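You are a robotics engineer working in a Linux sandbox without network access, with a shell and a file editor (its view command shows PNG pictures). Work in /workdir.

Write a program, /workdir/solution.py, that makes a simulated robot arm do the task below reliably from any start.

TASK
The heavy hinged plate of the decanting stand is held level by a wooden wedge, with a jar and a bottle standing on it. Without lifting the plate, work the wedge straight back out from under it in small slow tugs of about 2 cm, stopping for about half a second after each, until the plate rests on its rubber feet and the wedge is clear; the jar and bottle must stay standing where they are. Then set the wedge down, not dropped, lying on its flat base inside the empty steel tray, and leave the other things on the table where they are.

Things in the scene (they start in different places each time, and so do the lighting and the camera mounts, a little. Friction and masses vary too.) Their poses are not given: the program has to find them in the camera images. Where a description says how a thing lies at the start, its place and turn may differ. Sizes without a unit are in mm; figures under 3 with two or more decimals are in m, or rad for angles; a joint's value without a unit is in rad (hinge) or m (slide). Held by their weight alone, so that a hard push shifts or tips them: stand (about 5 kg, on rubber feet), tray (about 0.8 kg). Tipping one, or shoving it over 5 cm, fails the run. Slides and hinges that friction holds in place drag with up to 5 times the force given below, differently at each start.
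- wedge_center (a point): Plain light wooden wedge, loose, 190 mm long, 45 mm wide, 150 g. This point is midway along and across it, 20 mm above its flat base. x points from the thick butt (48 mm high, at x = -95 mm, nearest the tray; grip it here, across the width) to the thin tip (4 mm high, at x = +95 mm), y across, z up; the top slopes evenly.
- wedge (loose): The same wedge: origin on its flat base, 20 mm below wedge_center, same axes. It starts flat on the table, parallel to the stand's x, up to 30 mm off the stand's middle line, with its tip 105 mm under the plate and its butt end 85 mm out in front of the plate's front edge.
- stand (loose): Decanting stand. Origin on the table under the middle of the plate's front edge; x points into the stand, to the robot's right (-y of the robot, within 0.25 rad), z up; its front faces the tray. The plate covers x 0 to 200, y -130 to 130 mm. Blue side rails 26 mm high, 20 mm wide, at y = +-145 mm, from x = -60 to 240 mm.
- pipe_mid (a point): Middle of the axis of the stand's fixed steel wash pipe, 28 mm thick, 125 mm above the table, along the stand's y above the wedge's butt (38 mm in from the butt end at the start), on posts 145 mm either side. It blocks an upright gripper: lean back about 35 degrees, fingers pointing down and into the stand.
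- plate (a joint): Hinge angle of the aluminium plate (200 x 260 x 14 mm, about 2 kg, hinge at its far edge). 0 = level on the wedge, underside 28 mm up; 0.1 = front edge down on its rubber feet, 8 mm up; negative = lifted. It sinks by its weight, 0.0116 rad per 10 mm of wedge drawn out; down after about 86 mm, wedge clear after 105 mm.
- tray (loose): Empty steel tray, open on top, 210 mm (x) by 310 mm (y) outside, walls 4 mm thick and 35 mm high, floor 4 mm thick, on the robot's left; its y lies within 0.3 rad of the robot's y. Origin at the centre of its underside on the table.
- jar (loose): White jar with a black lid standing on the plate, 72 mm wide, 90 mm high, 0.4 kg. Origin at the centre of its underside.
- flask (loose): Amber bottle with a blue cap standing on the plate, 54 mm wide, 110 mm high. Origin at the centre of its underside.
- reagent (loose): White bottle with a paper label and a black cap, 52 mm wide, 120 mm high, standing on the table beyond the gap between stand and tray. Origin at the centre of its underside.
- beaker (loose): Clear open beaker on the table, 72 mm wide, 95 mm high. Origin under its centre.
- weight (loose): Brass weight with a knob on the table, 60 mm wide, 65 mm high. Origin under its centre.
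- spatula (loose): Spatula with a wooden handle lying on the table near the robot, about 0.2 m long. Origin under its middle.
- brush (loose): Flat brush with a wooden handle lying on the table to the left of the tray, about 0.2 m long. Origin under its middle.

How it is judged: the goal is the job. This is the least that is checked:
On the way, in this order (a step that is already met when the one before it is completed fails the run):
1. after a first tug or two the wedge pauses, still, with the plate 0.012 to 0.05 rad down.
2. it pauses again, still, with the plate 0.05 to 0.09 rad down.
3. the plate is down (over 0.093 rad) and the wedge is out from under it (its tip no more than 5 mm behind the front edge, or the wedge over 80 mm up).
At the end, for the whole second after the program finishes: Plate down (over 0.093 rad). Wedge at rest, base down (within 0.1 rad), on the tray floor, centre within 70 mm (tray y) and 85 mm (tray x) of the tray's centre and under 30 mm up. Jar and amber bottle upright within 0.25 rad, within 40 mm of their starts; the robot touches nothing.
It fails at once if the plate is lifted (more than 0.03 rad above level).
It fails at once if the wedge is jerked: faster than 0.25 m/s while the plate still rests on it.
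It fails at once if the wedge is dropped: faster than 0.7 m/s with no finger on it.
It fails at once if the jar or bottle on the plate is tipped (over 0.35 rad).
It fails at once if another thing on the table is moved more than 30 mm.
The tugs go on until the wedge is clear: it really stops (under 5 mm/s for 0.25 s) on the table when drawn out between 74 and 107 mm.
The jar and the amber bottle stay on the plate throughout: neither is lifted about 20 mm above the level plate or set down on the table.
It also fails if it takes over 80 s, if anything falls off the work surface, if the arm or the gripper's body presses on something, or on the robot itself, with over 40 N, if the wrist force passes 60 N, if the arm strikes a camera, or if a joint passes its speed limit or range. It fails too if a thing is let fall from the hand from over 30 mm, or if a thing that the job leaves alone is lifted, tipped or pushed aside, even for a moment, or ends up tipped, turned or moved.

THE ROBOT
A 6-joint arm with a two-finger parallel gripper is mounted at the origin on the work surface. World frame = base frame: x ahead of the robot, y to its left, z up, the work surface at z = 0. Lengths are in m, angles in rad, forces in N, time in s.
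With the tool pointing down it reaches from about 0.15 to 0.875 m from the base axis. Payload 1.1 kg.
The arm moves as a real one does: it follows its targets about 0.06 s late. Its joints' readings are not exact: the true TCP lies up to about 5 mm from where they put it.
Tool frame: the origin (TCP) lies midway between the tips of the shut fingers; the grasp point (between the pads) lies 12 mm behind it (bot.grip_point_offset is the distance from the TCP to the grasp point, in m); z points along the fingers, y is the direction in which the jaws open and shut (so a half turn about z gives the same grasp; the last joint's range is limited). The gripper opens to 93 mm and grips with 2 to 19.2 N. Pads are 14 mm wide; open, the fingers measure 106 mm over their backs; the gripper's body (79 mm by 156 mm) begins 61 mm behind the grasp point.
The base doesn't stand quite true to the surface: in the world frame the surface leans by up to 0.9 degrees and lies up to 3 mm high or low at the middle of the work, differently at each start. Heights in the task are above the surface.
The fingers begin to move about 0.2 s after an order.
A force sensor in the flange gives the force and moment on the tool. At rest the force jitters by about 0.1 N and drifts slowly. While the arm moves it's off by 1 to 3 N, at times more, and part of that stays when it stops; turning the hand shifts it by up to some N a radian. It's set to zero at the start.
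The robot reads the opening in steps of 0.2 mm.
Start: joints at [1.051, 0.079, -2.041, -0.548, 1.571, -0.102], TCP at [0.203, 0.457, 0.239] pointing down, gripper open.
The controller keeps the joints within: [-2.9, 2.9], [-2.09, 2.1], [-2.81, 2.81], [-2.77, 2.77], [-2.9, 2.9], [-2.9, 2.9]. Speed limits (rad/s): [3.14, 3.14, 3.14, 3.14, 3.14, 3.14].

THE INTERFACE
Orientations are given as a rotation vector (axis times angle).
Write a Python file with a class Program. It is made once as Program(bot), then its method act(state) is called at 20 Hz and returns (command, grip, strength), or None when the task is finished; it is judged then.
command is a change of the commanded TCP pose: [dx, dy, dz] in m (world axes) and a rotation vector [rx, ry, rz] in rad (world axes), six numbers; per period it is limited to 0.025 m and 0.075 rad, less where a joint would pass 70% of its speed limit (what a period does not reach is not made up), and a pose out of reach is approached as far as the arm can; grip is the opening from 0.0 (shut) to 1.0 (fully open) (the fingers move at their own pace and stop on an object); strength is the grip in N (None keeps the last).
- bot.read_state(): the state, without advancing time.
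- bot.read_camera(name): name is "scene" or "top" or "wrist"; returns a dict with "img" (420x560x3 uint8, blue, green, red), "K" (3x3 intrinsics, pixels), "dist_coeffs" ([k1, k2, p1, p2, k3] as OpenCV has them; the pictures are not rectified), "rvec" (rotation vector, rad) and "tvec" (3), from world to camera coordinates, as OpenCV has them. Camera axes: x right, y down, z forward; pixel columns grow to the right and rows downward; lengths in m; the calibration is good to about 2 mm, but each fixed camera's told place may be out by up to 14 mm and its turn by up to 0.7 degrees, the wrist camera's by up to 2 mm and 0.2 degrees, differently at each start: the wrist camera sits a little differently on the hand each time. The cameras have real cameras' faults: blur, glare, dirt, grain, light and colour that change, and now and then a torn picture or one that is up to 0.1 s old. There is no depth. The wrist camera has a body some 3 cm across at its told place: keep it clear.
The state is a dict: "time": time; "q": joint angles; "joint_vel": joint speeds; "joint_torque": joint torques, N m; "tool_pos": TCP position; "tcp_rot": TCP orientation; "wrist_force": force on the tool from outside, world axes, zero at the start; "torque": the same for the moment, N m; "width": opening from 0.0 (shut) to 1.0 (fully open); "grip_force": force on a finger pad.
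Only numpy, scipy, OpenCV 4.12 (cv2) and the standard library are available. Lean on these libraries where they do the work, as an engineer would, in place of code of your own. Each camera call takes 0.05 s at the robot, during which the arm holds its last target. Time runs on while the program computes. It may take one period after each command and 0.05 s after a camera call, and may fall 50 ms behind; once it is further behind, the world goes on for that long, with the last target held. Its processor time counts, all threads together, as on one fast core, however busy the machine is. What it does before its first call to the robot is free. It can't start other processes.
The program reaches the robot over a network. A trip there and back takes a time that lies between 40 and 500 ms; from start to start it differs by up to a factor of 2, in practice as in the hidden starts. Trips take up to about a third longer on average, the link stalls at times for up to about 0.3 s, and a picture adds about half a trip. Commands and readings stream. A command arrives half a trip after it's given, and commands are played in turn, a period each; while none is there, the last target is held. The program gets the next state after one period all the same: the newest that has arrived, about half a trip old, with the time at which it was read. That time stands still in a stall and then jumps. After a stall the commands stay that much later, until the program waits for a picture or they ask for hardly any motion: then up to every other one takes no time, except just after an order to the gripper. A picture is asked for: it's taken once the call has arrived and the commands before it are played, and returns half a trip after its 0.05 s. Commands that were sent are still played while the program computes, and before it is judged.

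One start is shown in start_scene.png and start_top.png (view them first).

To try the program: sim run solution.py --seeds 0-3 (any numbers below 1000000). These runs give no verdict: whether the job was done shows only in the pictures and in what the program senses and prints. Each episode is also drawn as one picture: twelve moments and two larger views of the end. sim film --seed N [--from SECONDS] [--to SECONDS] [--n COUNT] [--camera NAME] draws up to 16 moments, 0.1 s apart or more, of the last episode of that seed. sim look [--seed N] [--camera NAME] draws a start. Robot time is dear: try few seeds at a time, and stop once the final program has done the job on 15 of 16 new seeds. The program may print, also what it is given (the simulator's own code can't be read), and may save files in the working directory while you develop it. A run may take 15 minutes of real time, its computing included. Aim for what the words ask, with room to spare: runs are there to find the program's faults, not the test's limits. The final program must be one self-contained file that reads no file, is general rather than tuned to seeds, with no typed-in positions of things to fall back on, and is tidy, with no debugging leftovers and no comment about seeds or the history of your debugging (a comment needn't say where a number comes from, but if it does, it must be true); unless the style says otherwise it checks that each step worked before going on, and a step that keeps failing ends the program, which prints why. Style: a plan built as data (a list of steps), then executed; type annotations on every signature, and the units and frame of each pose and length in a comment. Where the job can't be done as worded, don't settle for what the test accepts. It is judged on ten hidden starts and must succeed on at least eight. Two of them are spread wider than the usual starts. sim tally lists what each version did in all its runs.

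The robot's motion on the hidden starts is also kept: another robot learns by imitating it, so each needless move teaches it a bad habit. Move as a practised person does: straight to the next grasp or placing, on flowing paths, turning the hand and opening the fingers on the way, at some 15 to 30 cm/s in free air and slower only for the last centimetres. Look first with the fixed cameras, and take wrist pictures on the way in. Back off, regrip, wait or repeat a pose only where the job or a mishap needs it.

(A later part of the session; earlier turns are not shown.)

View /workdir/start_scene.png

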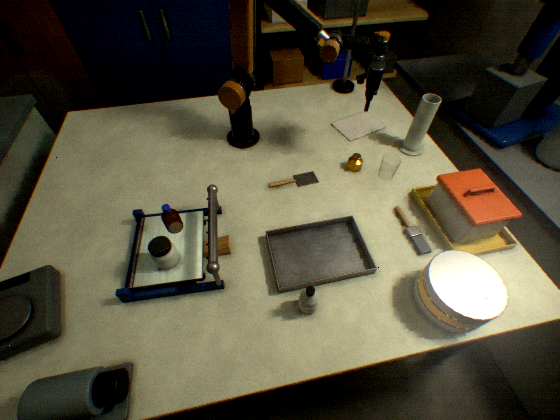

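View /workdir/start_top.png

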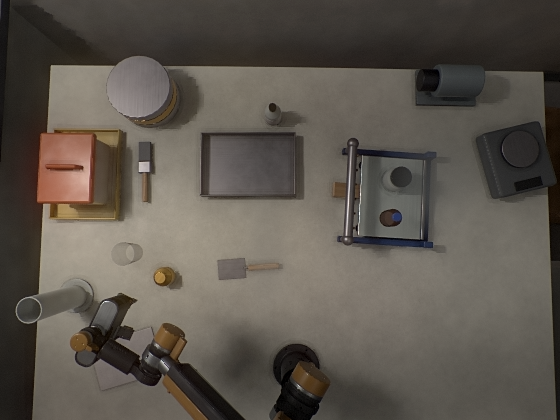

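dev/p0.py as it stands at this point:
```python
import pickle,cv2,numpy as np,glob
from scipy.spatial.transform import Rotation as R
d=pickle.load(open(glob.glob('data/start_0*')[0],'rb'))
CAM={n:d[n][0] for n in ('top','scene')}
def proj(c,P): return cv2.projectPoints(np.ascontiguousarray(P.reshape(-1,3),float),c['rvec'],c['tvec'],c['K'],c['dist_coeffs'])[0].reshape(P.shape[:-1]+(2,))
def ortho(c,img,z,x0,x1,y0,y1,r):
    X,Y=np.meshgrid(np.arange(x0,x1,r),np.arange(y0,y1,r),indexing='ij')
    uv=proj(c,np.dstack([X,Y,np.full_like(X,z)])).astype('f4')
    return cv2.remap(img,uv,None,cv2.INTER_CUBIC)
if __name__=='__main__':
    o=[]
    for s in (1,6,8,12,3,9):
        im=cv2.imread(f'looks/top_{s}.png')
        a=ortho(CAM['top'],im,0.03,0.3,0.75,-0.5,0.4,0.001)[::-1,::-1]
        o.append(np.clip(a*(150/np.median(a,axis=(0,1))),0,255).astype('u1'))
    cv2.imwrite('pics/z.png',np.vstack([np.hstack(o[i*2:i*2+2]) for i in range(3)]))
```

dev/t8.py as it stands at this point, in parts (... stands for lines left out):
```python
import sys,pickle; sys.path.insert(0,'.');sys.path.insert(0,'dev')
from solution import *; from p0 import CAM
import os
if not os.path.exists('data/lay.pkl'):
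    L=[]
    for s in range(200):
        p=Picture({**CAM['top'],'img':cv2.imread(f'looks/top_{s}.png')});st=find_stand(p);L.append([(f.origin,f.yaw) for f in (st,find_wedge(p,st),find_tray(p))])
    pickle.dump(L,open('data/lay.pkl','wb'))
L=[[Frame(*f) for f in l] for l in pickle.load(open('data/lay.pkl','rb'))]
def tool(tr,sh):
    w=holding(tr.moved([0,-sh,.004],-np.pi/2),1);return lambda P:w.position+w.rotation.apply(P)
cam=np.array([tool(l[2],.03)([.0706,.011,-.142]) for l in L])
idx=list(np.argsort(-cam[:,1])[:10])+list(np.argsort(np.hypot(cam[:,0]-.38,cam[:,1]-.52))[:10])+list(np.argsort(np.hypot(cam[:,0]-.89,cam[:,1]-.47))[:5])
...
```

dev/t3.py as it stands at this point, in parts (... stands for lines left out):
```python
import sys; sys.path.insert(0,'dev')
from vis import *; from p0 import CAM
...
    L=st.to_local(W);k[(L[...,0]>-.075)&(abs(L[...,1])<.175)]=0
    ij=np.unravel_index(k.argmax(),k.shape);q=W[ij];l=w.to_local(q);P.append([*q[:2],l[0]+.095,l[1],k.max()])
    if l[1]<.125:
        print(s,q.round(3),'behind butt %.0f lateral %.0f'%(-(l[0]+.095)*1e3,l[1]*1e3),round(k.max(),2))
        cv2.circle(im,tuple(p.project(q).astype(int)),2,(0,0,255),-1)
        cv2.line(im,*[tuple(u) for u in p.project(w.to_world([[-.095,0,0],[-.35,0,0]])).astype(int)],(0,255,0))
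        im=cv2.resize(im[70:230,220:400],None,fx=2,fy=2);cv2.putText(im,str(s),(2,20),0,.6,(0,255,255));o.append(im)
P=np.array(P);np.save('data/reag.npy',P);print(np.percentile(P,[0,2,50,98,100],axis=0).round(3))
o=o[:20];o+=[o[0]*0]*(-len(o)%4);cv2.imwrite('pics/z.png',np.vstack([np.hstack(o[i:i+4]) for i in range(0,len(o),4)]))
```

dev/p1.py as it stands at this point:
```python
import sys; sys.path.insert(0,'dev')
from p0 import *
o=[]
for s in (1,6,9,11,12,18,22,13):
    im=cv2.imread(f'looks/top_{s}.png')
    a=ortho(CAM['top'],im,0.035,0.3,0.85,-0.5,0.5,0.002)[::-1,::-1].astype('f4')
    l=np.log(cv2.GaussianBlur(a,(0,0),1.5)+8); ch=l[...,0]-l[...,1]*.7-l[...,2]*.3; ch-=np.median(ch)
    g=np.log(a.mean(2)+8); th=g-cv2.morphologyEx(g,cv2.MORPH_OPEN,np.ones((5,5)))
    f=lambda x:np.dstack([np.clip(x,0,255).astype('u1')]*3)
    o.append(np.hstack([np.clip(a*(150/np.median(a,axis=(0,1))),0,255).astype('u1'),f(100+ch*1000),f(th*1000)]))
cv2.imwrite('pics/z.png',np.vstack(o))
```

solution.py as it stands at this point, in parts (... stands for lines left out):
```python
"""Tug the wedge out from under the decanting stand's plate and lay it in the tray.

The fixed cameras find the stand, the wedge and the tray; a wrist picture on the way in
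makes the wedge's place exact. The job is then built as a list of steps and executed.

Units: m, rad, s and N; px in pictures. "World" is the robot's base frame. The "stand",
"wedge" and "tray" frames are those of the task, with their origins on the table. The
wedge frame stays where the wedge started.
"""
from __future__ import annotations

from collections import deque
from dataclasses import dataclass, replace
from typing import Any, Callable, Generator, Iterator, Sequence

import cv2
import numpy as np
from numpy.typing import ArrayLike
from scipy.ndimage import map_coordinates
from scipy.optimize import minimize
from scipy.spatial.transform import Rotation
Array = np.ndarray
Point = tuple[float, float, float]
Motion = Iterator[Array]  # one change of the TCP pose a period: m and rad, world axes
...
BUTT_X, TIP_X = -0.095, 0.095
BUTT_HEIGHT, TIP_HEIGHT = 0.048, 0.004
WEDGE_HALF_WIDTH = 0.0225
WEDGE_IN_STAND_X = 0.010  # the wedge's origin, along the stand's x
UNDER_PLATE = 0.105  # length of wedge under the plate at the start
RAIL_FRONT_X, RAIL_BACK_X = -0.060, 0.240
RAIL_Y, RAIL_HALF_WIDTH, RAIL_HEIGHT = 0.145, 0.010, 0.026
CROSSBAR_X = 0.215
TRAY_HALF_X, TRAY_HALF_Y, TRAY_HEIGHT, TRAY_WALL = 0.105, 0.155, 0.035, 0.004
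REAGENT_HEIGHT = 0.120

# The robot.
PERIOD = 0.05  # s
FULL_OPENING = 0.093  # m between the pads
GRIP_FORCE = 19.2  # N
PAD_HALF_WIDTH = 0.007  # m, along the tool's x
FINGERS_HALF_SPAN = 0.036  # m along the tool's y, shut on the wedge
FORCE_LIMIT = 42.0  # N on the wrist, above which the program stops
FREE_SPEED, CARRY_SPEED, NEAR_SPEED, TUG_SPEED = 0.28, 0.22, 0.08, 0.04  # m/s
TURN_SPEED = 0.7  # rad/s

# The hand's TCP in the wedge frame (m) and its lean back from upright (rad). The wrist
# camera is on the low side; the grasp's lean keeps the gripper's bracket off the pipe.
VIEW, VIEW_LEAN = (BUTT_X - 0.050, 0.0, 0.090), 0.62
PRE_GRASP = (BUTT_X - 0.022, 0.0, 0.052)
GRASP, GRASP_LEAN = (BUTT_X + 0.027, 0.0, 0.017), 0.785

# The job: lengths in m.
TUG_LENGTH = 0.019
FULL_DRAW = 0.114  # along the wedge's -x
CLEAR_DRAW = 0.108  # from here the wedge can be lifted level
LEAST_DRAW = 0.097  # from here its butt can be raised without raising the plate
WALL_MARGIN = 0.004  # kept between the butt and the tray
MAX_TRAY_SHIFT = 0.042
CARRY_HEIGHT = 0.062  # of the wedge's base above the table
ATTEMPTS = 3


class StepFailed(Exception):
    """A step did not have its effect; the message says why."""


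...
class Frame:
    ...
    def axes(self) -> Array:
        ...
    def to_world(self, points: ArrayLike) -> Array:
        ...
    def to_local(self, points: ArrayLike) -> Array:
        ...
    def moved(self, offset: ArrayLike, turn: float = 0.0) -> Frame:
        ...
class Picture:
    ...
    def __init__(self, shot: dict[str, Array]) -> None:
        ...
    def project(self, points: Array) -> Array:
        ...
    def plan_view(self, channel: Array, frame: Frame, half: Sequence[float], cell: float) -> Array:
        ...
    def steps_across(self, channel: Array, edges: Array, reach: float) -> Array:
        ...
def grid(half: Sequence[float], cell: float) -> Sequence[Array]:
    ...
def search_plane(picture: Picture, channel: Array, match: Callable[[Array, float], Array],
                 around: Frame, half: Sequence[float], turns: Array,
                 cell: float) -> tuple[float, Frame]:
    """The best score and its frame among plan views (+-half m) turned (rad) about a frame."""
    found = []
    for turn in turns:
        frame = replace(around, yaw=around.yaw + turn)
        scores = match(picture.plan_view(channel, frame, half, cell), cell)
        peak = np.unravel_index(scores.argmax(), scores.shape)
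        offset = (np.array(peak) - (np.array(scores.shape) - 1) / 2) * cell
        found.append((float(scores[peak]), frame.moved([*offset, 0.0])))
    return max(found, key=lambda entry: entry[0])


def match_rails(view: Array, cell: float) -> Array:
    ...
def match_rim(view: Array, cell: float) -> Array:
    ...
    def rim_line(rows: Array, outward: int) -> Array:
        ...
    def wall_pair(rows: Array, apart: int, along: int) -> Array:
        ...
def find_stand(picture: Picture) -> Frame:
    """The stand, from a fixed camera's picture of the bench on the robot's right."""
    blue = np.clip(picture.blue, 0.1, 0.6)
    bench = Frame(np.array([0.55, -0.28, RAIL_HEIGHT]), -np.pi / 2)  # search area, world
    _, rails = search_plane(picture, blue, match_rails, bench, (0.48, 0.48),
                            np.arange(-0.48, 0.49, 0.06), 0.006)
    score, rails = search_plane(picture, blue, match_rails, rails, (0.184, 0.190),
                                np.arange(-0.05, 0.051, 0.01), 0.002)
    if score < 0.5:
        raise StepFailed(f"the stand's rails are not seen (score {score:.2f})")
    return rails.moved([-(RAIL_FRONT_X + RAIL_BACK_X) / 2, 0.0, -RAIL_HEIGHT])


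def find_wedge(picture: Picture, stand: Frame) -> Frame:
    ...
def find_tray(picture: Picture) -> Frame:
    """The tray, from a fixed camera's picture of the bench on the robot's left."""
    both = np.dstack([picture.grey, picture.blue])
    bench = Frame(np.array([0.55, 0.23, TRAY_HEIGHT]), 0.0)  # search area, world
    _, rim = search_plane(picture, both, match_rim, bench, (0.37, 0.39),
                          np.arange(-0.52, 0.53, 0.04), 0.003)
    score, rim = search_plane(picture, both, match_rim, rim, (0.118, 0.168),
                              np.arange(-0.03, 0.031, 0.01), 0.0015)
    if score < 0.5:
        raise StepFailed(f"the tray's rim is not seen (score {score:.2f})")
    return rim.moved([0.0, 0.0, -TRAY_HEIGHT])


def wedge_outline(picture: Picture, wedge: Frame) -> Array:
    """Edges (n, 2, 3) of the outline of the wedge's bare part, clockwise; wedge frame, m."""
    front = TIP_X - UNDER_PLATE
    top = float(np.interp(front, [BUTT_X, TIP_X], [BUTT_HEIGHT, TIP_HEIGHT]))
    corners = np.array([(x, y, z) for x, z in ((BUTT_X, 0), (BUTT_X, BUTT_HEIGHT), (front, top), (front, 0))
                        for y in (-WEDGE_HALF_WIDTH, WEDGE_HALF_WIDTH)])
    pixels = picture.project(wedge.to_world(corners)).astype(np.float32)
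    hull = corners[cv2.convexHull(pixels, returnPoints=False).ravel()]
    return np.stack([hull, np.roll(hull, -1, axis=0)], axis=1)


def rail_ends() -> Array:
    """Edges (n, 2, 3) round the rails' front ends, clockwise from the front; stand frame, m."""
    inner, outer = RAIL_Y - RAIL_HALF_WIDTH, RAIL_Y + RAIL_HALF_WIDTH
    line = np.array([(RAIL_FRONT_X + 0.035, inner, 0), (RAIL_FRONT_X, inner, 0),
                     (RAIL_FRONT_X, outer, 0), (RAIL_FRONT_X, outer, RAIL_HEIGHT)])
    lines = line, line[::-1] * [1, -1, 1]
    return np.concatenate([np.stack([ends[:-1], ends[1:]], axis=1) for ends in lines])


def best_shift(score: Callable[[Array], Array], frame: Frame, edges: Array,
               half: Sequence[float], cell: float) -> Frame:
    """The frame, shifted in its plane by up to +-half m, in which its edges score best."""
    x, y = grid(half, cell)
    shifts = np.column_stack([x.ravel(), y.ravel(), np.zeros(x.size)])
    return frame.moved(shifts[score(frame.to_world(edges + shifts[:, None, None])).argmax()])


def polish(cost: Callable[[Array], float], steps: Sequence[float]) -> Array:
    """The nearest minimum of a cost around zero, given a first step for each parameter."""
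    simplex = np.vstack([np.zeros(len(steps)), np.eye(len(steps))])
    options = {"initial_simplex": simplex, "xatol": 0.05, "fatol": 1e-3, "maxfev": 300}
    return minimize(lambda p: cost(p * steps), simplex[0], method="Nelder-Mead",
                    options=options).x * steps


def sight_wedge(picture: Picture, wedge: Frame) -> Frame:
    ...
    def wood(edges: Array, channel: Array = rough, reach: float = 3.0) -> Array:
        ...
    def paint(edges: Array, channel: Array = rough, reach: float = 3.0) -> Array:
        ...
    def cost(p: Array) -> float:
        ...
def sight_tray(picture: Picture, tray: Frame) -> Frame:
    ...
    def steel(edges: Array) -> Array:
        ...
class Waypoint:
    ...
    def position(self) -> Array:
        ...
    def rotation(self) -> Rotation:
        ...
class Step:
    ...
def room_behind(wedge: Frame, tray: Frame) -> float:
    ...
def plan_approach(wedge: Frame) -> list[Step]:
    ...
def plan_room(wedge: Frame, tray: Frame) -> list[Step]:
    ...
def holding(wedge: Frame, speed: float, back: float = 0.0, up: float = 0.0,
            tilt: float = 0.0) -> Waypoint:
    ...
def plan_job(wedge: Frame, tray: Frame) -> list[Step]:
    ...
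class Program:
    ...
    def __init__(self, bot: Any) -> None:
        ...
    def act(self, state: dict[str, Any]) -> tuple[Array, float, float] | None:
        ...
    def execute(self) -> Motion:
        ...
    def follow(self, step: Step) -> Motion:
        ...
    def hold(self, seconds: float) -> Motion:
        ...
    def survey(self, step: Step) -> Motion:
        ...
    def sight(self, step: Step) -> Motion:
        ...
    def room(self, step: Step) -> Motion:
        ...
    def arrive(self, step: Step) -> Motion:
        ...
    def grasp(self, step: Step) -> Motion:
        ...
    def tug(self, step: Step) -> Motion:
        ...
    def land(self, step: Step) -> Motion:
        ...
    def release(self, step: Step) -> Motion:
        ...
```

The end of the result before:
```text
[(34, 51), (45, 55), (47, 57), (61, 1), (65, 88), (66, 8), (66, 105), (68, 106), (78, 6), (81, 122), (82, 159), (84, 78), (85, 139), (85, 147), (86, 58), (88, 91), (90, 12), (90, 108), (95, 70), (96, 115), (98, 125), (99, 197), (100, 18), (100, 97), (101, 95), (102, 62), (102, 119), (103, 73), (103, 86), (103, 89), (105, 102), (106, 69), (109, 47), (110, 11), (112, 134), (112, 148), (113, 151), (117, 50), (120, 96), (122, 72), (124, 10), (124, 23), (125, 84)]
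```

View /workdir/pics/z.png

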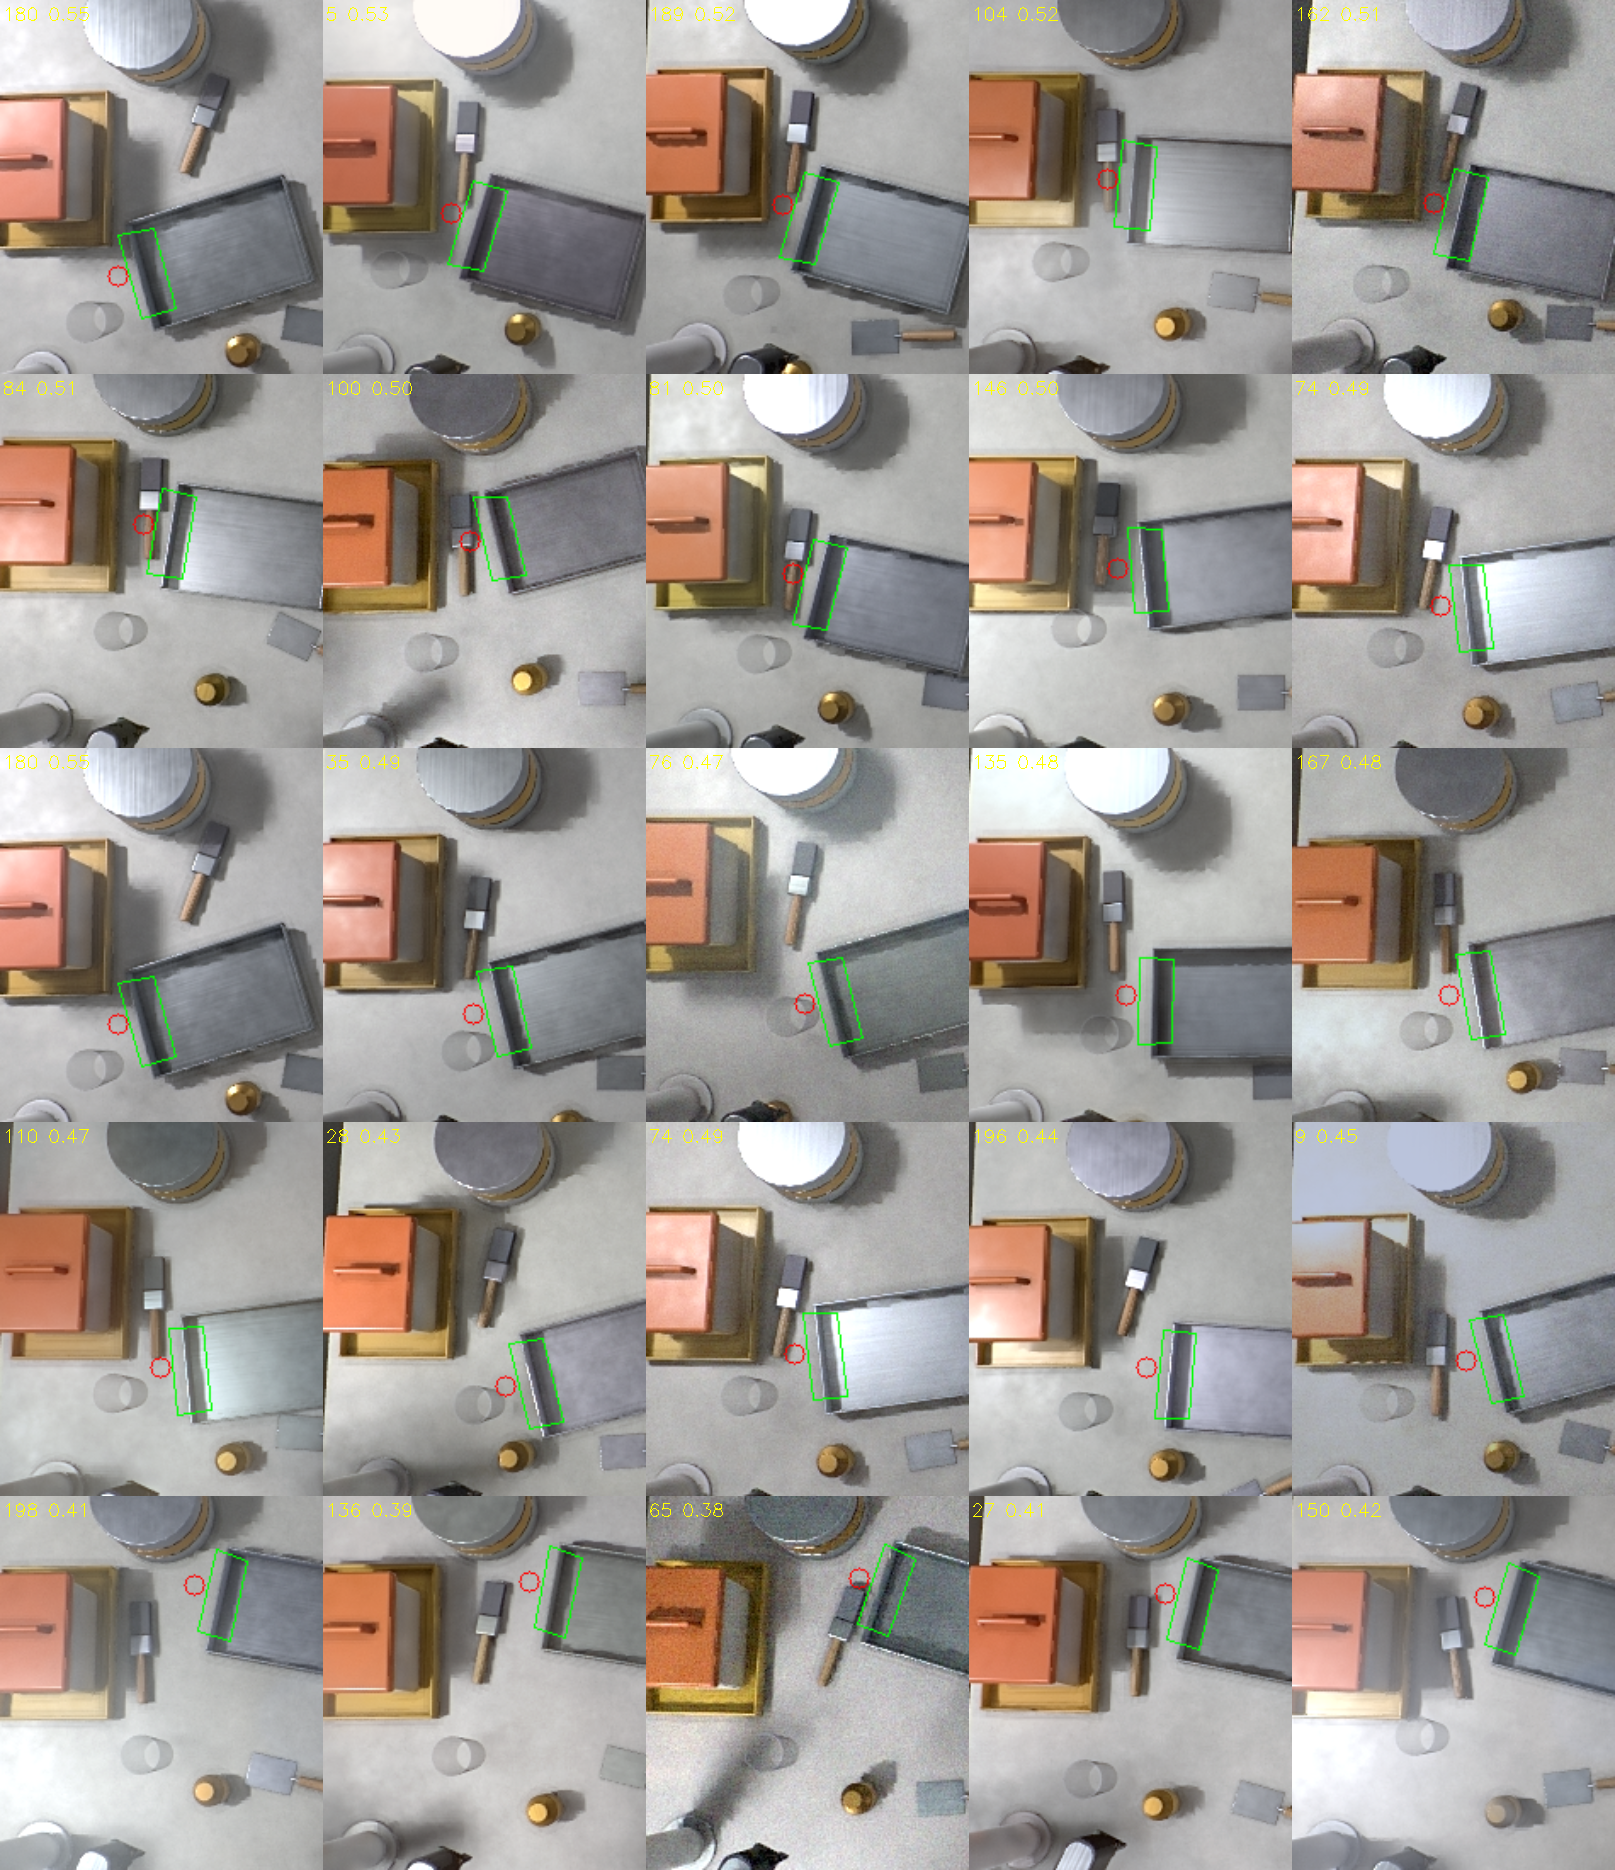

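```bash
cd /workdir; cat > dev/burst.py <<'E'
import numpy as np, pickle
class Program:
    def __init__(s,bot):
        pickle.dump({n:[bot.read_camera(n)['img'] for _ in range(30)] for n in ('top','wrist')},open('/workdir/data/burst.pkl','wb'))
    def act(s,st): return None
E
sim run dev/burst.py --seeds 9; python3 - <<'E'
import pickle,numpy as np,cv2
d=pickle.load(open('data/burst.pkl','rb'));o=[]
for n,I in d.items():
    G=np.array([cv2.GaussianBlur(np.log(i.astype('f4')+8).mean(2),(0,0),1.5) for i in I]);G-=G.mean((1,2),keepdims=True);m=np.median(G,0)
    e=np.array([abs(g-m).mean(1).max() for g in G]);print(n,e.round(3));k=e.argmax()
    o.append(np.hstack([I[k],np.dstack([np.clip(128+500*(G[k]-m),0,255).astype('u1')]*3)]))
cv2.imwrite('pics/z.png',np.vstack(o))
E
```

View /workdir/pics/z.png

```text
seed 9: ran (14.9 s)
  peaks (forces smoothed over 0.04 s; joint_speed as a share of its limit): {'wrist_N': 0.04, 'joint_speed': 0.0}
1 run
top [0.016 0.022 0.014 0.015 0.021 0.018 0.017 0.014 0.015 0.019 0.014 0.017
 0.017 0.019 0.015 0.014 0.014 0.017 0.013 0.019 0.013 0.016 0.015 0.02
 0.015 0.019 0.016 0.017 0.016 0.019]
wrist [0.015 0.015 0.012 0.016 0.016 0.019 0.012 0.013 0.014 0.015 0.016 0.016
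 0.016 0.016 0.012 0.014 0.015 0.015 0.016 0.014 0.013 0.013 0.015 0.016
 0.015 0.016 0.016 0.016 0.015 0.012]
```

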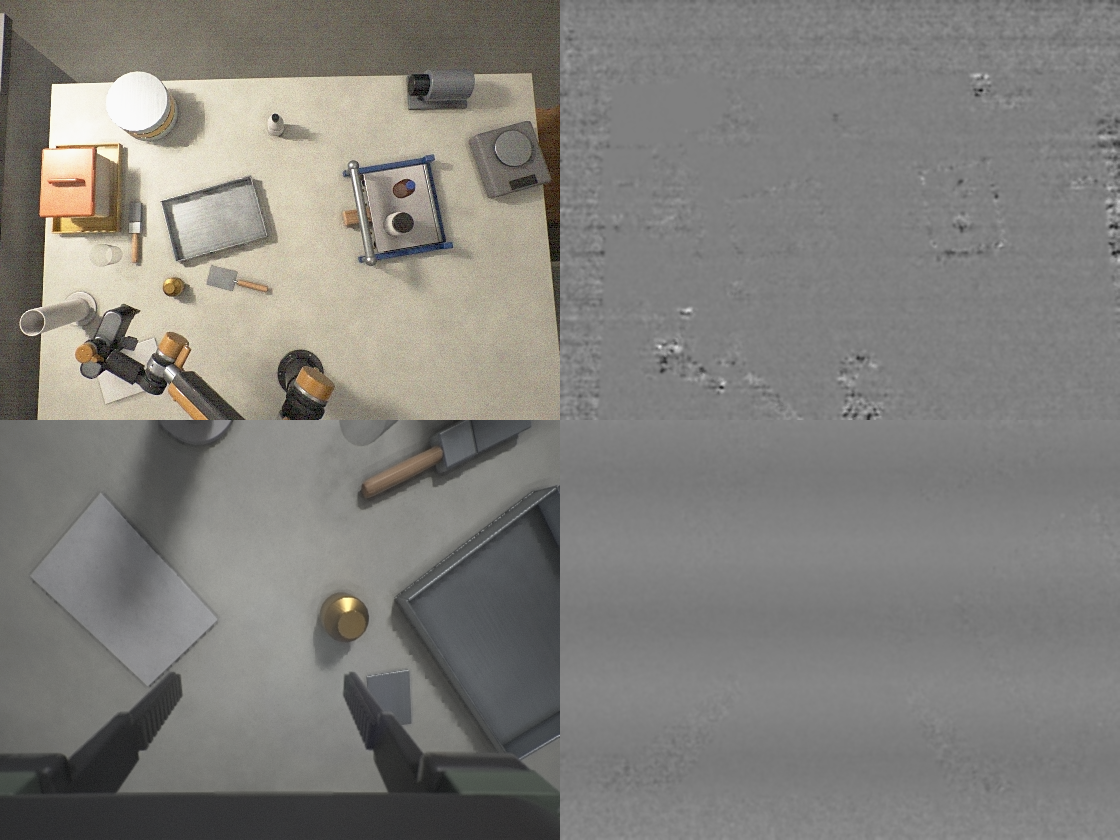

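```bash
cd /workdir; python3 - <<'E'
s=open('solution.py').read()
def rep(a,b):
    global s
    assert s.count(a)==1,a
    s=s.replace(a,b)
rep('''makes the wedge's place exact. The job is then built as a list of steps and executed.
''','''makes the wedge's place exact. The job is then built as a list of steps and executed.
Where the tray stands in the wedge's way, it is first slid back by as little as will do.
''')
rep('''The fixed cameras find''','''A fixed camera finds''')
rep('from typing import Any, Callable, Generator, Iterator, Sequence','from operator import itemgetter\nfrom typing import Any, Callable, Iterator, Literal, Sequence')
rep('key=lambda entry: entry[0]','key=itemgetter(0)')
rep('REAGENT_HEIGHT = 0.120','REAGENT_HEIGHT, REAGENT_RADIUS = 0.120, 0.026')
rep('''FORCE_LIMIT = 42.0  # N on the wrist, above which the program stops
FREE_SPEED, CARRY_SPEED, NEAR_SPEED, TUG_SPEED = 0.28, 0.22, 0.08, 0.04  # m/s
''','''BODY_HALF_SPAN = 0.078  # m along the tool's y
ARM_STIFFNESS = 3000.0  # N/m at the TCP, upward
FORCE_LIMIT = 30.0  # N on the wrist, above which the program stops
FREE_SPEED, CARRY_SPEED, CLOSE_IN_SPEED = 0.28, 0.24, 0.15  # m/s
NEAR_SPEED, TUG_SPEED, LANDING_SPEED = 0.08, 0.04, 0.015  # m/s
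CLOSING_SPEED = 0.07  # m/s, of the gap between the pads
''')
rep('''MAX_TRAY_SHIFT = 0.042
CARRY_HEIGHT = 0.062  # of the wedge's base above the table
''','''MIN_TRAY_SHIFT, MAX_TRAY_SHIFT = 0.010, 0.042  # along the tray's y
CARRY_HEIGHT = 0.062  # of the wedge's base above the table
FLOOR_DOUBT = 0.014  # the tray's floor is felt for from this far above to this far below
BENCH_MIDDLE_X = 0.56  # world
PAUSE = 0.3  # s of stillness seen after a tug; the link's round trip adds to it
PRESS = 3.0  # N with which the wedge is kept down on the table
LANDING_MOMENT = 0.4  # N m about the jaws' axis, from the floor's push on the wedge
''')
rep('np.array([0.55, -0.28, RAIL_HEIGHT])','np.array([BENCH_MIDDLE_X, -0.28, RAIL_HEIGHT])')
rep('np.array([0.55, 0.23, TRAY_HEIGHT])','np.array([BENCH_MIDDLE_X, 0.23, TRAY_HEIGHT])')
a=s.index('def wedge_outline');b=s.index('def rail_ends')
s=s[:a]+'''def reagent_in_the_way(picture: Picture, wedge: Frame) -> bool:
    """Whether a fixed camera sees the reagent's black cap where the gripper's body must pass."""
    half, cell = (0.16, 0.16), 0.002  # m
    lane = wedge.moved([BUTT_X - 0.12, 0.0, REAGENT_HEIGHT])
    view = cv2.GaussianBlur(picture.plan_view(picture.grey, lane, half, cell), (0, 0), 1.5)
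    wide, narrow = (cv2.getStructuringElement(cv2.MORPH_ELLIPSE, (n, n)) for n in (21, 9))
    spots = cv2.morphologyEx(cv2.morphologyEx(view, cv2.MORPH_BLACKHAT, wide), cv2.MORPH_OPEN, narrow)
    x, y = grid(half, cell)
    swept = (abs(x) < 0.1) & (y > 0) & (y < BODY_HALF_SPAN + REAGENT_RADIUS / 2)
    return bool(spots[swept].max() > 0.55)


def wedge_outline(picture: Picture, wedge: Frame, front: float) -> Array:
    """The outline (n, 2, 3), clockwise, of the wedge from its butt to x = front; wedge frame, m."""
    top = float(np.interp(front, [BUTT_X, TIP_X], [BUTT_HEIGHT, TIP_HEIGHT]))
    side = (BUTT_X, 0.0), (BUTT_X, BUTT_HEIGHT), (front, top), (front, 0.0)
    corners = np.array([(x, y, z) for x, z in side for y in (-WEDGE_HALF_WIDTH, WEDGE_HALF_WIDTH)])
    pixels = picture.project(wedge.to_world(corners)).astype(np.float32)
    hull = corners[cv2.convexHull(pixels, returnPoints=False).ravel()]
    return np.stack([hull, np.roll(hull, -1, axis=0)], axis=1)


'''+s[b:]
a=s.index('def polish')
s=s[:a]+'''def polish(score: Callable[[Array], float], steps: Sequence[float]) -> Array:
    """The nearest maximum of a score around zero, given a first step for each parameter."""
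    def cost(scaled: Array) -> float:
        return -score(scaled * steps)

    simplex = np.vstack([np.zeros(len(steps)), np.eye(len(steps))])
    options = {"initial_simplex": simplex, "xatol": 0.05, "fatol": 1e-3, "maxfev": 300}
    return minimize(cost, simplex[0], method="Nelder-Mead", options=options).x * steps


def colour_score(picture: Picture, blue: bool, blur: float) -> Callable[[Array], Array]:
    """Scores (-1 to 1) world edges as the clockwise outline of a blue or yellow thing; blur in px."""
    channel = cv2.GaussianBlur(picture.blue if blue else -picture.blue, (0, 0), blur)

    def score(edges: Array) -> Array:
        return np.tanh(picture.steps_across(channel, edges, blur + 0.5) / 0.3).mean(axis=-1)

    return score


def sight_wedge(picture: Picture, wedge: Frame) -> Frame:
    """The wedge's exact frame, from its outline and the rails' ends in a wrist picture."""
    bare = TIP_X - UNDER_PLATE
    rough_wood, wood = (colour_score(picture, False, blur) for blur in (2.5, 1.0))
    rough_paint, paint = (colour_score(picture, True, blur) for blur in (2.5, 1.0))
    wedge = best_shift(rough_wood, wedge, wedge_outline(picture, wedge, bare), (0.044, 0.052), 0.004)
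    stand = best_shift(rough_paint, wedge.moved([-WEDGE_IN_STAND_X, 0.0, 0.0]), rail_ends(),
                       (0.0, 0.05), 0.002)
    outline = wedge_outline(picture, wedge, bare)
    rails = wedge.to_local(stand.to_world(rail_ends()))

    def fit(change: Array) -> float:
        """change: of the wedge's x, y, z (m) and turn (rad), and of the rails' y (m)."""
        frame = wedge.moved(change[:3], change[3])
        doubt = (frame.origin[2] / 0.008) ** 2 + (change[3] / 0.02) ** 2
        return float(wood(frame.to_world(outline))
                     + paint(frame.to_world(rails + [0.0, change[4], 0.0])) - 0.02 * doubt)

    best = polish(fit, [0.003, 0.002, 0.003, 0.01, 0.002])
    wedge = wedge.moved(best[:3], best[3])
    score = rough_wood(wedge.to_world(outline))
    if score < 0.25:
        raise StepFailed(f"the wedge's butt is not seen (score {score:.2f})")
    return wedge


def sight_tray(picture: Picture, tray: Frame) -> Frame:
    """The tray's exact frame, from its end nearest the stand in a wrist picture."""
    lines = []  # m from the end wall's middle: the rim's outer and inner edges, the walls' foot
    for inset, z in ((0.0, TRAY_HEIGHT), (TRAY_WALL, TRAY_HEIGHT), (TRAY_WALL, TRAY_WALL)):
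        x = TRAY_HALF_X - inset
        ends = np.array([(-x, 0.06, z), (-x, inset, z), (0, inset, z), (x, inset, z), (x, 0.06, z)])
        lines.append(np.stack([ends[:-1], ends[1:]], axis=1))
    edges, weights = np.concatenate(lines), np.repeat([1.0, 0.4, 0.6], 4) / 8
    grey, blue = (cv2.GaussianBlur(c, (0, 0), 1.2) for c in (picture.grey, picture.blue))

    def steel(world_edges: Array) -> Array:
        step = (abs(picture.steps_across(grey, world_edges, 2.0))
                + 2 * abs(picture.steps_across(blue, world_edges, 2.0)))
        return np.sqrt(np.minimum(step, 0.4)) @ weights

    wall = best_shift(steel, tray.moved([0.0, -TRAY_HALF_Y, 0.0]), edges, (0.02, 0.02), 0.0015)

    def fit(change: Array) -> float:
        """change: of the wall's x, y (m) and turn (rad)."""
        return float(steel(wall.moved([*change[:2], 0.0], change[2]).to_world(edges)))

    best = polish(fit, [0.001, 0.001, 0.01])
    if fit(best) < 0.12:
        raise StepFailed(f"the tray's end wall is not seen (score {fit(best):.2f})")
    return wall.moved([*best[:2], 0.0], best[2]).moved([0.0, TRAY_HALF_Y, 0.0])


def confirm_lying(picture: Picture, bed: Frame) -> None:
    """Fails unless a wrist picture shows the whole wedge lying on its base at the given frame."""
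    wood, outline = colour_score(picture, False, 2.5), wedge_outline(picture, bed, TIP_X)
    score = wood(best_shift(wood, bed, outline, (0.012, 0.009), 0.003).to_world(outline))
    if score < 0.25:
        raise StepFailed(f"the wedge is not seen lying in the tray (score {score:.2f})")


# -------------------------------------------------------------------------- planning

@dataclass(frozen=True)
class Waypoint:
    """The TCP at a point (m) of a frame, the fingers leaning (rad) down and along its x."""

    frame: Frame
    point: Point
    lean: float
    speed: float  # m/s on the way to it

    @property
    def position(self) -> Array:
        """World, m."""
        return self.frame.to_world(self.point)

    @property
    def rotation(self) -> Rotation:
        """Tool to world."""
        return Rotation.from_euler("ZY", [self.frame.yaw, np.pi - self.lean])


@dataclass(frozen=True)
class Step:
    """One entry of the plan; the Program method named by action carries it out and checks it."""

    name: str
    action: Literal["survey", "sight", "slide", "grasp", "tug", "land", "release", "withdraw"]
    path: tuple[Waypoint, ...] = ()
    opening: float | None = None  # m between the pads, taken up on the way
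    ramp: float = 0.45  # s over which the path's start, corners and stop are rounded
    shift: float = 0.0  # m by which the step moves the tray along its y


def room_behind(wedge: Frame, tray: Frame) -> float:
    """How far (m) the held wedge can be drawn straight back and still keep off the tray."""
    corners = np.array([(x * TRAY_HALF_X, y * TRAY_HALF_Y, 0.0)
                        for x, y in ((-1, -1), (1, -1), (1, 1), (-1, 1))])
    rim = wedge.to_local(tray.to_world(np.linspace(corners, np.roll(corners, 1, axis=0), 200)))
    in_the_way = abs(rim[..., 1]) < FINGERS_HALF_SPAN
    return float(np.min(BUTT_X - rim[..., 0], where=in_the_way, initial=np.inf)) - WALL_MARGIN


def holding(wedge: Frame, speed: float, back: float = 0.0, up: float = 0.0,
            tilt: float = 0.0) -> Waypoint:
    """The hand with the wedge drawn back and up (m) from a frame, its butt tilted up (rad)."""
    tip = np.array([TIP_X, 0.0, 0.0])
    point = Rotation.from_euler("y", tilt).apply(GRASP - tip) + tip + [-back, 0.0, up]
    return Waypoint(wedge, tuple(point), GRASP_LEAN - tilt, speed)


def bed_in(tray: Frame) -> Frame:
    """The wedge's frame as it is to lie on the tray's floor.

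    The leaning hand overhangs the tray's far end, so the wedge goes towards the near end,
    turned to keep the hand off the bench's crowded front and back.
    """
    turn = np.clip((tray.origin[0] - BENCH_MIDDLE_X) / 0.45 - tray.yaw, -0.3, 0.3)
    return tray.moved([0.0, -0.028, TRAY_WALL], turn - np.pi / 2)


def plan_approach(wedge: Frame) -> list[Step]:
    """Come in over the tray to where the wrist camera sees the wedge."""
    view = Waypoint(wedge, VIEW, VIEW_LEAN, FREE_SPEED)
    return [Step("look at the wedge", "sight", (view,), FULL_OPENING)]


def plan_slide(tray: Frame, shift: float) -> list[Step]:
    """Slide the tray back along its y by shift (m), both fingers' backs on its end wall."""
    wall = tray.moved([0.0, -TRAY_HALF_Y, 0.0], -np.pi / 2)  # x points out, to the stand
    z, lean = 0.018, VIEW_LEAN  # of the TCP: m, rad
    touch = (TRAY_HEIGHT - z) * np.tan(lean) + PAD_HALF_WIDTH / np.cos(lean)  # TCP's x, m
    path = (Waypoint(wall, (touch - 0.004, 0.0, z + 0.032), lean, CLOSE_IN_SPEED),
            Waypoint(wall, (touch + 0.010, 0.0, z), lean, NEAR_SPEED),
            Waypoint(wall, (touch - shift, 0.0, z), lean, TUG_SPEED))
    return [Step("slide the tray out of the wedge's way", "slide", path, ramp=0.3, shift=shift)]


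def plan_job(wedge: Frame, tray: Frame, draw: float) -> list[Step]:
    """Grasp, tug the wedge out by draw (m), set it down in the tray and withdraw."""
    stops = np.linspace(0.0, draw, round(draw / TUG_LENGTH) + 1)[1:]
    if draw >= CLEAR_DRAW:
        lift = (holding(wedge, CLOSE_IN_SPEED, draw, CARRY_HEIGHT),)
    else:  # the butt rises over the tray's wall while the tip, on the table, slips out
        lift = (holding(wedge, NEAR_SPEED, draw, tilt=0.25),
                holding(wedge, TUG_SPEED, draw + 0.020, tilt=0.28),
                holding(wedge, NEAR_SPEED, draw + 0.026, CARRY_HEIGHT))
    bed = bed_in(tray)
    reach = Waypoint(wedge, PRE_GRASP, GRASP_LEAN, CLOSE_IN_SPEED), holding(wedge, NEAR_SPEED)
    lower = (holding(bed, CARRY_SPEED, up=CARRY_HEIGHT), holding(bed, 0.12, up=FLOOR_DOUBT),
             holding(bed, LANDING_SPEED, up=-FLOOR_DOUBT))
    return [
        Step("grasp the butt", "grasp", reach, opening=0.072),
        *(Step(f"tug to {stop * 1000:.0f} mm", "tug", (holding(wedge, TUG_SPEED, stop),), ramp=0.25)
          for stop in stops),
        Step("set the wedge down in the tray", "land", (*lift, *lower)),
        Step("let go", "release", opening=0.072),
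        Step("withdraw", "withdraw", (holding(bed, CLOSE_IN_SPEED, up=0.09),)),
    ]


def plan_next(wedge: Frame, tray: Frame, may_shift: float) -> list[Step]:
    """The job, or before it a slide of the tray, by up to may_shift (m), to make room for it."""
    shift, room = 0.0, room_behind(wedge, tray)
    if room < CLEAR_DRAW:
        for shift in np.arange(MIN_TRAY_SHIFT, may_shift + 1e-6, 0.002):
            room = room_behind(wedge, tray.moved([0.0, shift, 0.0]))
            if room > FULL_DRAW + WALL_MARGIN:
                break
    if room < LEAST_DRAW:
        raise StepFailed(f"even with the tray slid back the wedge could be drawn only "
                         f"{room * 1000:.0f} mm: it cannot come straight out")
    return plan_slide(tray, shift) if shift else plan_job(wedge, tray, min(room, FULL_DRAW))


def trajectory(position: Array, rotation: Rotation, step: Step) -> Iterator[tuple[Array, Rotation]]:
    """TCP poses (world, m), one a period, from the given one along the step's rounded path."""
    knots, times = [np.r_[position, 0.0, 0.0, 0.0]], [0.0]
    for way in step.path:
        knots.append(np.r_[way.position, (way.rotation * rotation.inv()).as_rotvec()])
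        leg = knots[-1] - knots[-2]
        times.append(times[-1] + max(np.linalg.norm(leg[:3]) / way.speed,
                                     np.linalg.norm(leg[3:]) / TURN_SPEED))
    n = round(step.ramp / PERIOD)
    window = np.hanning(n + 2)[1:-1]
    ticks = np.arange(2 - n, times[-1] / PERIOD + n) * PERIOD
    columns = [np.convolve(np.interp(ticks, times, column), window / window.sum(), "valid")
               for column in np.transpose(knots)]
    for pose in np.transpose(columns):
        yield pose[:3], Rotation.from_rotvec(pose[3:]) * rotation


# ------------------------------------------------------------------------- executing

class Program:
    """Executes the plan, one command a period; each look adds the steps it makes known."""

    wedge: Frame
    tray: Frame

    def __init__(self, bot: Any) -> None:
        self.bot = bot
        self.state = bot.read_state()
        self.position = np.array(self.state["tool_pos"])  # commanded TCP: world, m
        self.rotation = Rotation.from_rotvec(self.state["tcp_rot"])  # commanded, tool to world
        self.opening = FULL_OPENING  # commanded, m
        self.trim = np.zeros(3)  # added to the paths to follow the table's lean: world, m
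        self.free_force = 0.0  # upward wrist force just before the grasp, N
        self.may_shift = MAX_TRAY_SHIFT  # m by which the tray may still be slid
        self.missed_grasps = 0
        self.plan = deque([Step("survey the bench", "survey")])
        self.motion = self.execute()

    def act(self, state: dict[str, Any]) -> tuple[Array, float, float] | None:
        self.state = state
        command = next(self.motion, None)
        return None if command is None else (command, self.opening / FULL_OPENING, GRIP_FORCE)

    def execute(self) -> Motion:
        while self.plan:
            step = self.plan.popleft()
            if step.opening is not None:
                self.opening = step.opening
            try:
                for command in getattr(self, step.action)(step):
                    force = np.linalg.norm(self.state["wrist_force"])
                    if force > FORCE_LIMIT:
                        raise StepFailed(f"the hand met {force:.0f} N")
                    yield command
            except StepFailed as failure:
                print(f"Stopped at '{step.name}': {failure}.")
                return
        print("The wedge is out and lies in the tray.")

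    # Means of moving and sensing.

    def command(self, position: Array, rotation: Rotation) -> Array:
        """The change that makes this the commanded TCP pose (world, m)."""
        change = np.r_[position - self.position, (rotation * self.rotation.inv()).as_rotvec()]
        self.position, self.rotation = position, rotation
        return change

    def follow(self, step: Step) -> Motion:
        for position, rotation in trajectory(self.position - self.trim, self.rotation, step):
            yield self.command(position + self.trim, rotation)

    def wait(self, done: Callable[[], bool], complaint: str) -> Motion:
        """Holds still until done() is true; fails with the complaint after 3 s."""
        deadline = self.state["time"] + 3.0
        while not done():
            if self.state["time"] > deadline:
                raise StepFailed(complaint)
            yield np.zeros(6)

    def rest(self, seconds: float) -> Motion:
        """Holds until the readings show the hand still, at its target, for this long."""
        since = self.state

        def rested() -> bool:
            nonlocal since
            here = self.state["tool_pos"]  # world, m
            if (np.linalg.norm(here - since["tool_pos"]) > 0.0005
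                    or np.linalg.norm(here - self.position) > 0.008):
                since = self.state
            return self.state["time"] - since["time"] >= seconds

        yield from self.wait(rested, "the hand did not come to rest at its target")

    def look(self, cameras: Sequence[str], interpret: Callable[[Picture], None]) -> Motion:
        """Interprets a picture from each camera in turn until one serves."""
        for tried, camera in enumerate(cameras, start=1):
            if camera == "wrist":  # a picture may be two periods old
                yield from np.zeros((2, 6))
            try:
                interpret(Picture(self.bot.read_camera(camera)))
                return
            except StepFailed:
                if tried == len(cameras):
                    raise

    def has_wedge(self) -> bool:
        gap = self.state["width"] * FULL_OPENING  # m
        return abs(gap - 2 * WEDGE_HALF_WIDTH) < 0.004 and self.state["grip_force"] > GRIP_FORCE / 4

    def require_wedge(self) -> None:
        if not self.has_wedge():
            raise StepFailed("the wedge slipped from the fingers")

    # The plan's actions.

    def survey(self, step: Step) -> Motion:
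        def interpret(picture: Picture) -> None:
            self.wedge, self.tray = find_wedge(picture, find_stand(picture)), find_tray(picture)
            if reagent_in_the_way(picture, self.wedge):
                raise StepFailed("the reagent bottle stands where the gripper must draw the wedge")

        yield from self.look(("top", "top", "scene"), interpret)
        self.plan.extend(plan_approach(self.wedge))

    def sight(self, step: Step) -> Motion:
        def interpret(picture: Picture) -> None:
            wedge = sight_wedge(picture, self.wedge)
            # The fixed camera's error is much the same at the tray as at the wedge.
            tray = wedge.moved(self.wedge.to_local(self.tray.origin), self.tray.yaw - self.wedge.yaw)
            if room_behind(wedge, tray) < FULL_DRAW + 0.01:
                tray = sight_tray(picture, tray)
            self.wedge, self.tray = wedge, tray

        yield from self.follow(step)
        yield from self.look(["wrist"] * ATTEMPTS, interpret)
        self.plan.extend(plan_next(self.wedge, self.tray, self.may_shift))

    def slide(self, step: Step) -> Motion:
        def interpret(picture: Picture) -> None:
            self.tray = sight_tray(picture, self.tray.moved([0.0, step.shift, 0.0]))

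        self.may_shift -= step.shift
        yield from self.follow(step)
        yield from self.look(["wrist"] * ATTEMPTS, interpret)
        self.plan.extend(plan_next(self.wedge, self.tray, self.may_shift))

    def grasp(self, step: Step) -> Motion:
        yield from self.follow(step)
        # Closing slowly keeps the finger that touches first from jerking the wedge.
        while self.opening > 2 * WEDGE_HALF_WIDTH - 0.004:
            self.opening -= CLOSING_SPEED * PERIOD
            self.free_force = self.state["wrist_force"][2]
            yield np.zeros(6)
        self.opening = 0.0
        try:
            yield from self.wait(self.has_wedge, "the fingers keep missing the wedge")
        except StepFailed:
            self.missed_grasps += 1
            if self.missed_grasps == ATTEMPTS:
                raise
            self.plan = deque([Step("open again", "release", opening=FULL_OPENING),
                               *plan_approach(self.wedge)])

    def tug(self, step: Step) -> Motion:
        yield from self.follow(step)
        yield from self.rest(PAUSE)
        self.require_wedge()
        excess = self.state["wrist_force"][2] - self.free_force - PRESS  # N
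        self.trim[2] += np.clip(excess / ARM_STIFFNESS, -0.001, 0.001)

    def land(self, step: Step) -> Motion:
        """Carries the wedge over and lowers it until the floor bears it."""
        end = step.path[-1]
        jaw_axis = end.frame.axes[:, 1]
        hanging: deque[float] = deque(maxlen=8)  # latest moments with the wedge in the air, N m

        def landed() -> bool:
            self.require_wedge()
            moment = self.state["torque"] @ jaw_axis
            if np.linalg.norm(self.state["tool_pos"] - end.position) > 2 * FLOOR_DOUBT + 0.006:
                hanging.append(moment)
                return False
            return bool(np.median(hanging) - moment > LANDING_MOMENT)

        for command in self.follow(step):
            yield command
            if landed():
                break
        yield from self.wait(landed, "the tray's floor was not felt")
        # Take back what was commanded beyond the touch while its news was on the way.
        touch = np.r_[self.position[:2], max(self.position[2], self.state["tool_pos"][2] - 0.001)]
        yield self.command(touch, self.rotation)

    def release(self, step: Step) -> Motion:
        def parted() -> bool:
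            return self.state["width"] * FULL_OPENING > 2 * WEDGE_HALF_WIDTH + 0.010

        yield from self.wait(parted, "the fingers did not open")

    def withdraw(self, step: Step) -> Motion:
        end = step.path[-1]
        bed = end.frame.moved([0.0, 0.0, end.frame.to_local(self.position)[2] - GRASP[2]])

        def interpret(picture: Picture) -> None:
            confirm_lying(picture, bed)

        yield from self.follow(step)
        yield from self.look(["wrist"] * ATTEMPTS, interpret)
'''
open('solution.py','w').write(s)
E
cat > dev/t9.py <<'E'
import sys,pickle; sys.path.insert(0,'.');sys.path.insert(0,'dev')
from solution import *; from p0 import CAM
L=[[Frame(*f) for f in l] for l in pickle.load(open('data/lay.pkl','rb'))];RG=np.load('data/reag.npy')
print('reagent flagged',[s for s in range(200) if reagent_in_the_way(Picture({**CAM['top'],'img':cv2.imread(f'looks/top_{s}.png')}),L[s][1])])
def box(x,y,z,n=(3,5,5)): return np.stack(np.meshgrid(*[np.linspace(*a,k) for a,k in zip((x,y,z),n)]),-1).reshape(-1,3)
def dbox(P,c,h): q=abs(P-c)-h; return (np.linalg.norm(np.maximum(q,0),axis=-1)+np.minimum(q.max(-1),0)).min()
body=np.vstack([box((-.022,.022),(-.078,.078),(-.14,-.073),(3,9,6)),box((-.057,-.02),(-.015,.015),(-.095,-.073)),box((.053,.088),(-.006,.028),(-.159,-.125))])
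u=np.linspace(BUTT_X,TIP_X,39);W=np.array([(x,y,z) for x in u for y in (-.0225,0,.0225) for z in (0,np.interp(x,[BUTT_X,TIP_X],[.048,.004]))]+[(BUTT_X,y,z) for y in (-.0225,.0225) for z in np.arange(0,.048,.004)])
Wt=Rotation.from_euler('y',np.pi-GRASP_LEAN).inv().apply(W-GRASP)
def dtray(P,tr):
    Q=tr.to_local(P);return min(dbox(Q,np.array(c),np.array(h)) for c,h in [((s*.103,0,.0175),(.002,.155,.0175)) for s in(-1,1)]+[((0,s*.153,.0175),(.105,.002,.0175)) for s in (-1,1)])
res={}
for s,(st,w,tr) in enumerate(L):
    pos=np.array([.203,.457,.239]);rot=Rotation.from_rotvec([2.633,1.712,0]);ms=MAX_TRAY_SHIFT;op=.093
    try:
        plan=plan_approach(w)+plan_next(w,tr,ms);tr2=tr
        if plan[-1].shift: tr2=tr.moved([0,plan[-1].shift,0]);plan+=plan_next(w,tr2,ms-plan[-1].shift)
    except StepFailed as e: print(s,e);continue
    for step in plan:
        if not step.path: continue
        held=step.action in('tug','land');op=.045 if held else step.opening or (.072 if step.action=='withdraw' else op)
        T=list(trajectory(pos,rot,step));pos,rot=T[-1]
        fing=np.vstack([box((-.007,.007),(k*op/2,k*(op/2+.008)),(-.06,0),(2,2,16)) for k in(-1,1)])
        if step.action=='slide': Tf=[t for t in T if t[0][2]>.0195]
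        else: Tf=T
        g=lambda X,T=T:np.vstack([p+r.apply(X) for p,r in T]);B=g(body);F=g(fing,Tf);A=np.vstack([B,F]+([g(Wt)] if held else []));S=st.to_local(A)
        t=tr if step.action in('sight','slide') else tr2
        d={'pipe':np.hypot(S[:,0]+.047,S[:,2]-.125)[abs(S[:,1])<.17].min(initial=1)-.014,'post':np.hypot(S[:,0]+.047,abs(S[:,1])-.145)[S[:,2]<.145].min(initial=1)-.018,
           'reag':np.hypot(*(A[:,:2]-RG[s,:2]).T)[A[:,2]<.12].min(initial=1)-.026,'body-tray':dtray(B,t),'fing-tray':dtray(F,t)}
        if held: d['wedge-tray']=dtray(g(Wt),t)
        else: d['fing-wedge']=dbox(w.to_local(F),np.array([-.05,0,.024]),np.array([.045,.0225,.024])) if step.action!='withdraw' else 1
        if step.action=='land': d['wedge-plate']=dbox(st.to_local(g(Wt)),np.array([.1,0,.018]),np.array([.1,.13,.01]))
        for k,v in d.items(): res.setdefault((step.action,k),[]).append((round(v*1e3,1),s))
for k,v in res.items():
    v=sorted(set(v))
    if v[0][0]<25: print(k,[(float(a),b) for a,b in v[:7]])
E
python3 dev/t9.py
```

```text
reagent flagged [0, 55, 69]
51 even with the tray slid back the wedge could be drawn only 74 mm: it cannot come straight out
55 even with the tray slid back the wedge could be drawn only 87 mm: it cannot come straight out
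57 even with the tray slid back the wedge could be drawn only 86 mm: it cannot come straight out
('sight', 'reag') [(6.9, 0), (43.2, 122), (69.4, 98), (74.7, 119), (75.4, 4), (81.9, 120), (91.5, 89)]
('grasp', 'pipe') [(13.5, 0), (13.5, 1), (13.5, 2), (13.5, 3), (13.5, 4), (13.5, 5), (13.5, 6)]
('grasp', 'reag') [(-16.8, 0), (11.5, 122), (30.8, 98), (31.5, 119), (32.6, 4), (43.1, 89), (53.3, 120)]
('grasp', 'body-tray') [(8.2, 1), (8.2, 6), (8.2, 8), (8.2, 12), (8.2, 23), (8.2, 50), (8.2, 58)]
('grasp', 'fing-tray') [(1.1, 47), (1.2, 1), (1.2, 6), (1.2, 8), (1.2, 11), (1.2, 12), (1.2, 18)]
('grasp', 'fing-wedge') [(13.5, 0), (13.5, 1), (13.5, 2), (13.5, 3), (13.5, 4), (13.5, 5), (13.5, 6)]
('tug', 'pipe') [(13.6, 0), (13.6, 1), (13.6, 2), (13.6, 3), (13.6, 4), (13.6, 5), (13.6, 6)]
('tug', 'reag') [(-16.8, 0), (-16.6, 0), (11.1, 131), (11.5, 122), (11.8, 122), (12.4, 4), (12.5, 4)]
('tug', 'body-tray') [(8.2, 0), (8.2, 1), (8.2, 4), (8.2, 6), (8.2, 7), (8.2, 8), (8.2, 11)]
('tug', 'fing-tray') [(2.6, 105), (2.7, 134), (2.9, 106), (2.9, 151), (3.0, 8), (3.0, 50), (3.0, 88)]
('tug', 'wedge-tray') [(4.1, 105), (5.0, 134), (5.9, 151), (6.2, 106), (6.6, 50), (6.8, 6), (6.8, 8)]
('land', 'reag') [(-8.9, 0), (4.2, 38), (11.1, 131), (12.5, 4), (13.2, 122), (14.4, 119), (18.3, 10)]
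('land', 'body-tray') [(8.1, 1), (8.1, 12), (8.1, 13), (8.1, 15), (8.1, 17), (8.1, 19), (8.1, 20)]
('land', 'fing-tray') [(2.7, 105), (2.8, 134), (3.0, 106), (3.0, 151), (3.1, 8), (3.1, 50), (3.1, 88)]
('land', 'wedge-tray') [(4.1, 105), (5.0, 134), (5.9, 151), (6.2, 106), (6.6, 50), (6.8, 6), (6.8, 8)]
('land', 'wedge-plate') [(2.1, 1), (2.8, 105), (3.1, 134), (3.3, 88), (4.0, 8), (4.2, 106), (4.4, 151)]
('withdraw', 'body-tray') [(8.2, 1), (8.2, 12), (8.2, 13), (8.2, 15), (8.2, 17), (8.2, 19), (8.2, 20)]
('slide', 'post') [(23.1, 88), (28.3, 8), (45.3, 1), (46.4, 125), (68.4, 70), (73.2, 105), (80.8, 106)]
('slide', 'reag') [(21.8, 89), (36.0, 122), (50.8, 91), (57.5, 105), (60.2, 47), (60.3, 8), (61.2, 88)]
('slide', 'fing-tray') [(7.6, 47), (7.6, 69), (7.6, 86), (7.6, 97), (7.7, 62), (7.7, 78), (7.7, 95)]
```

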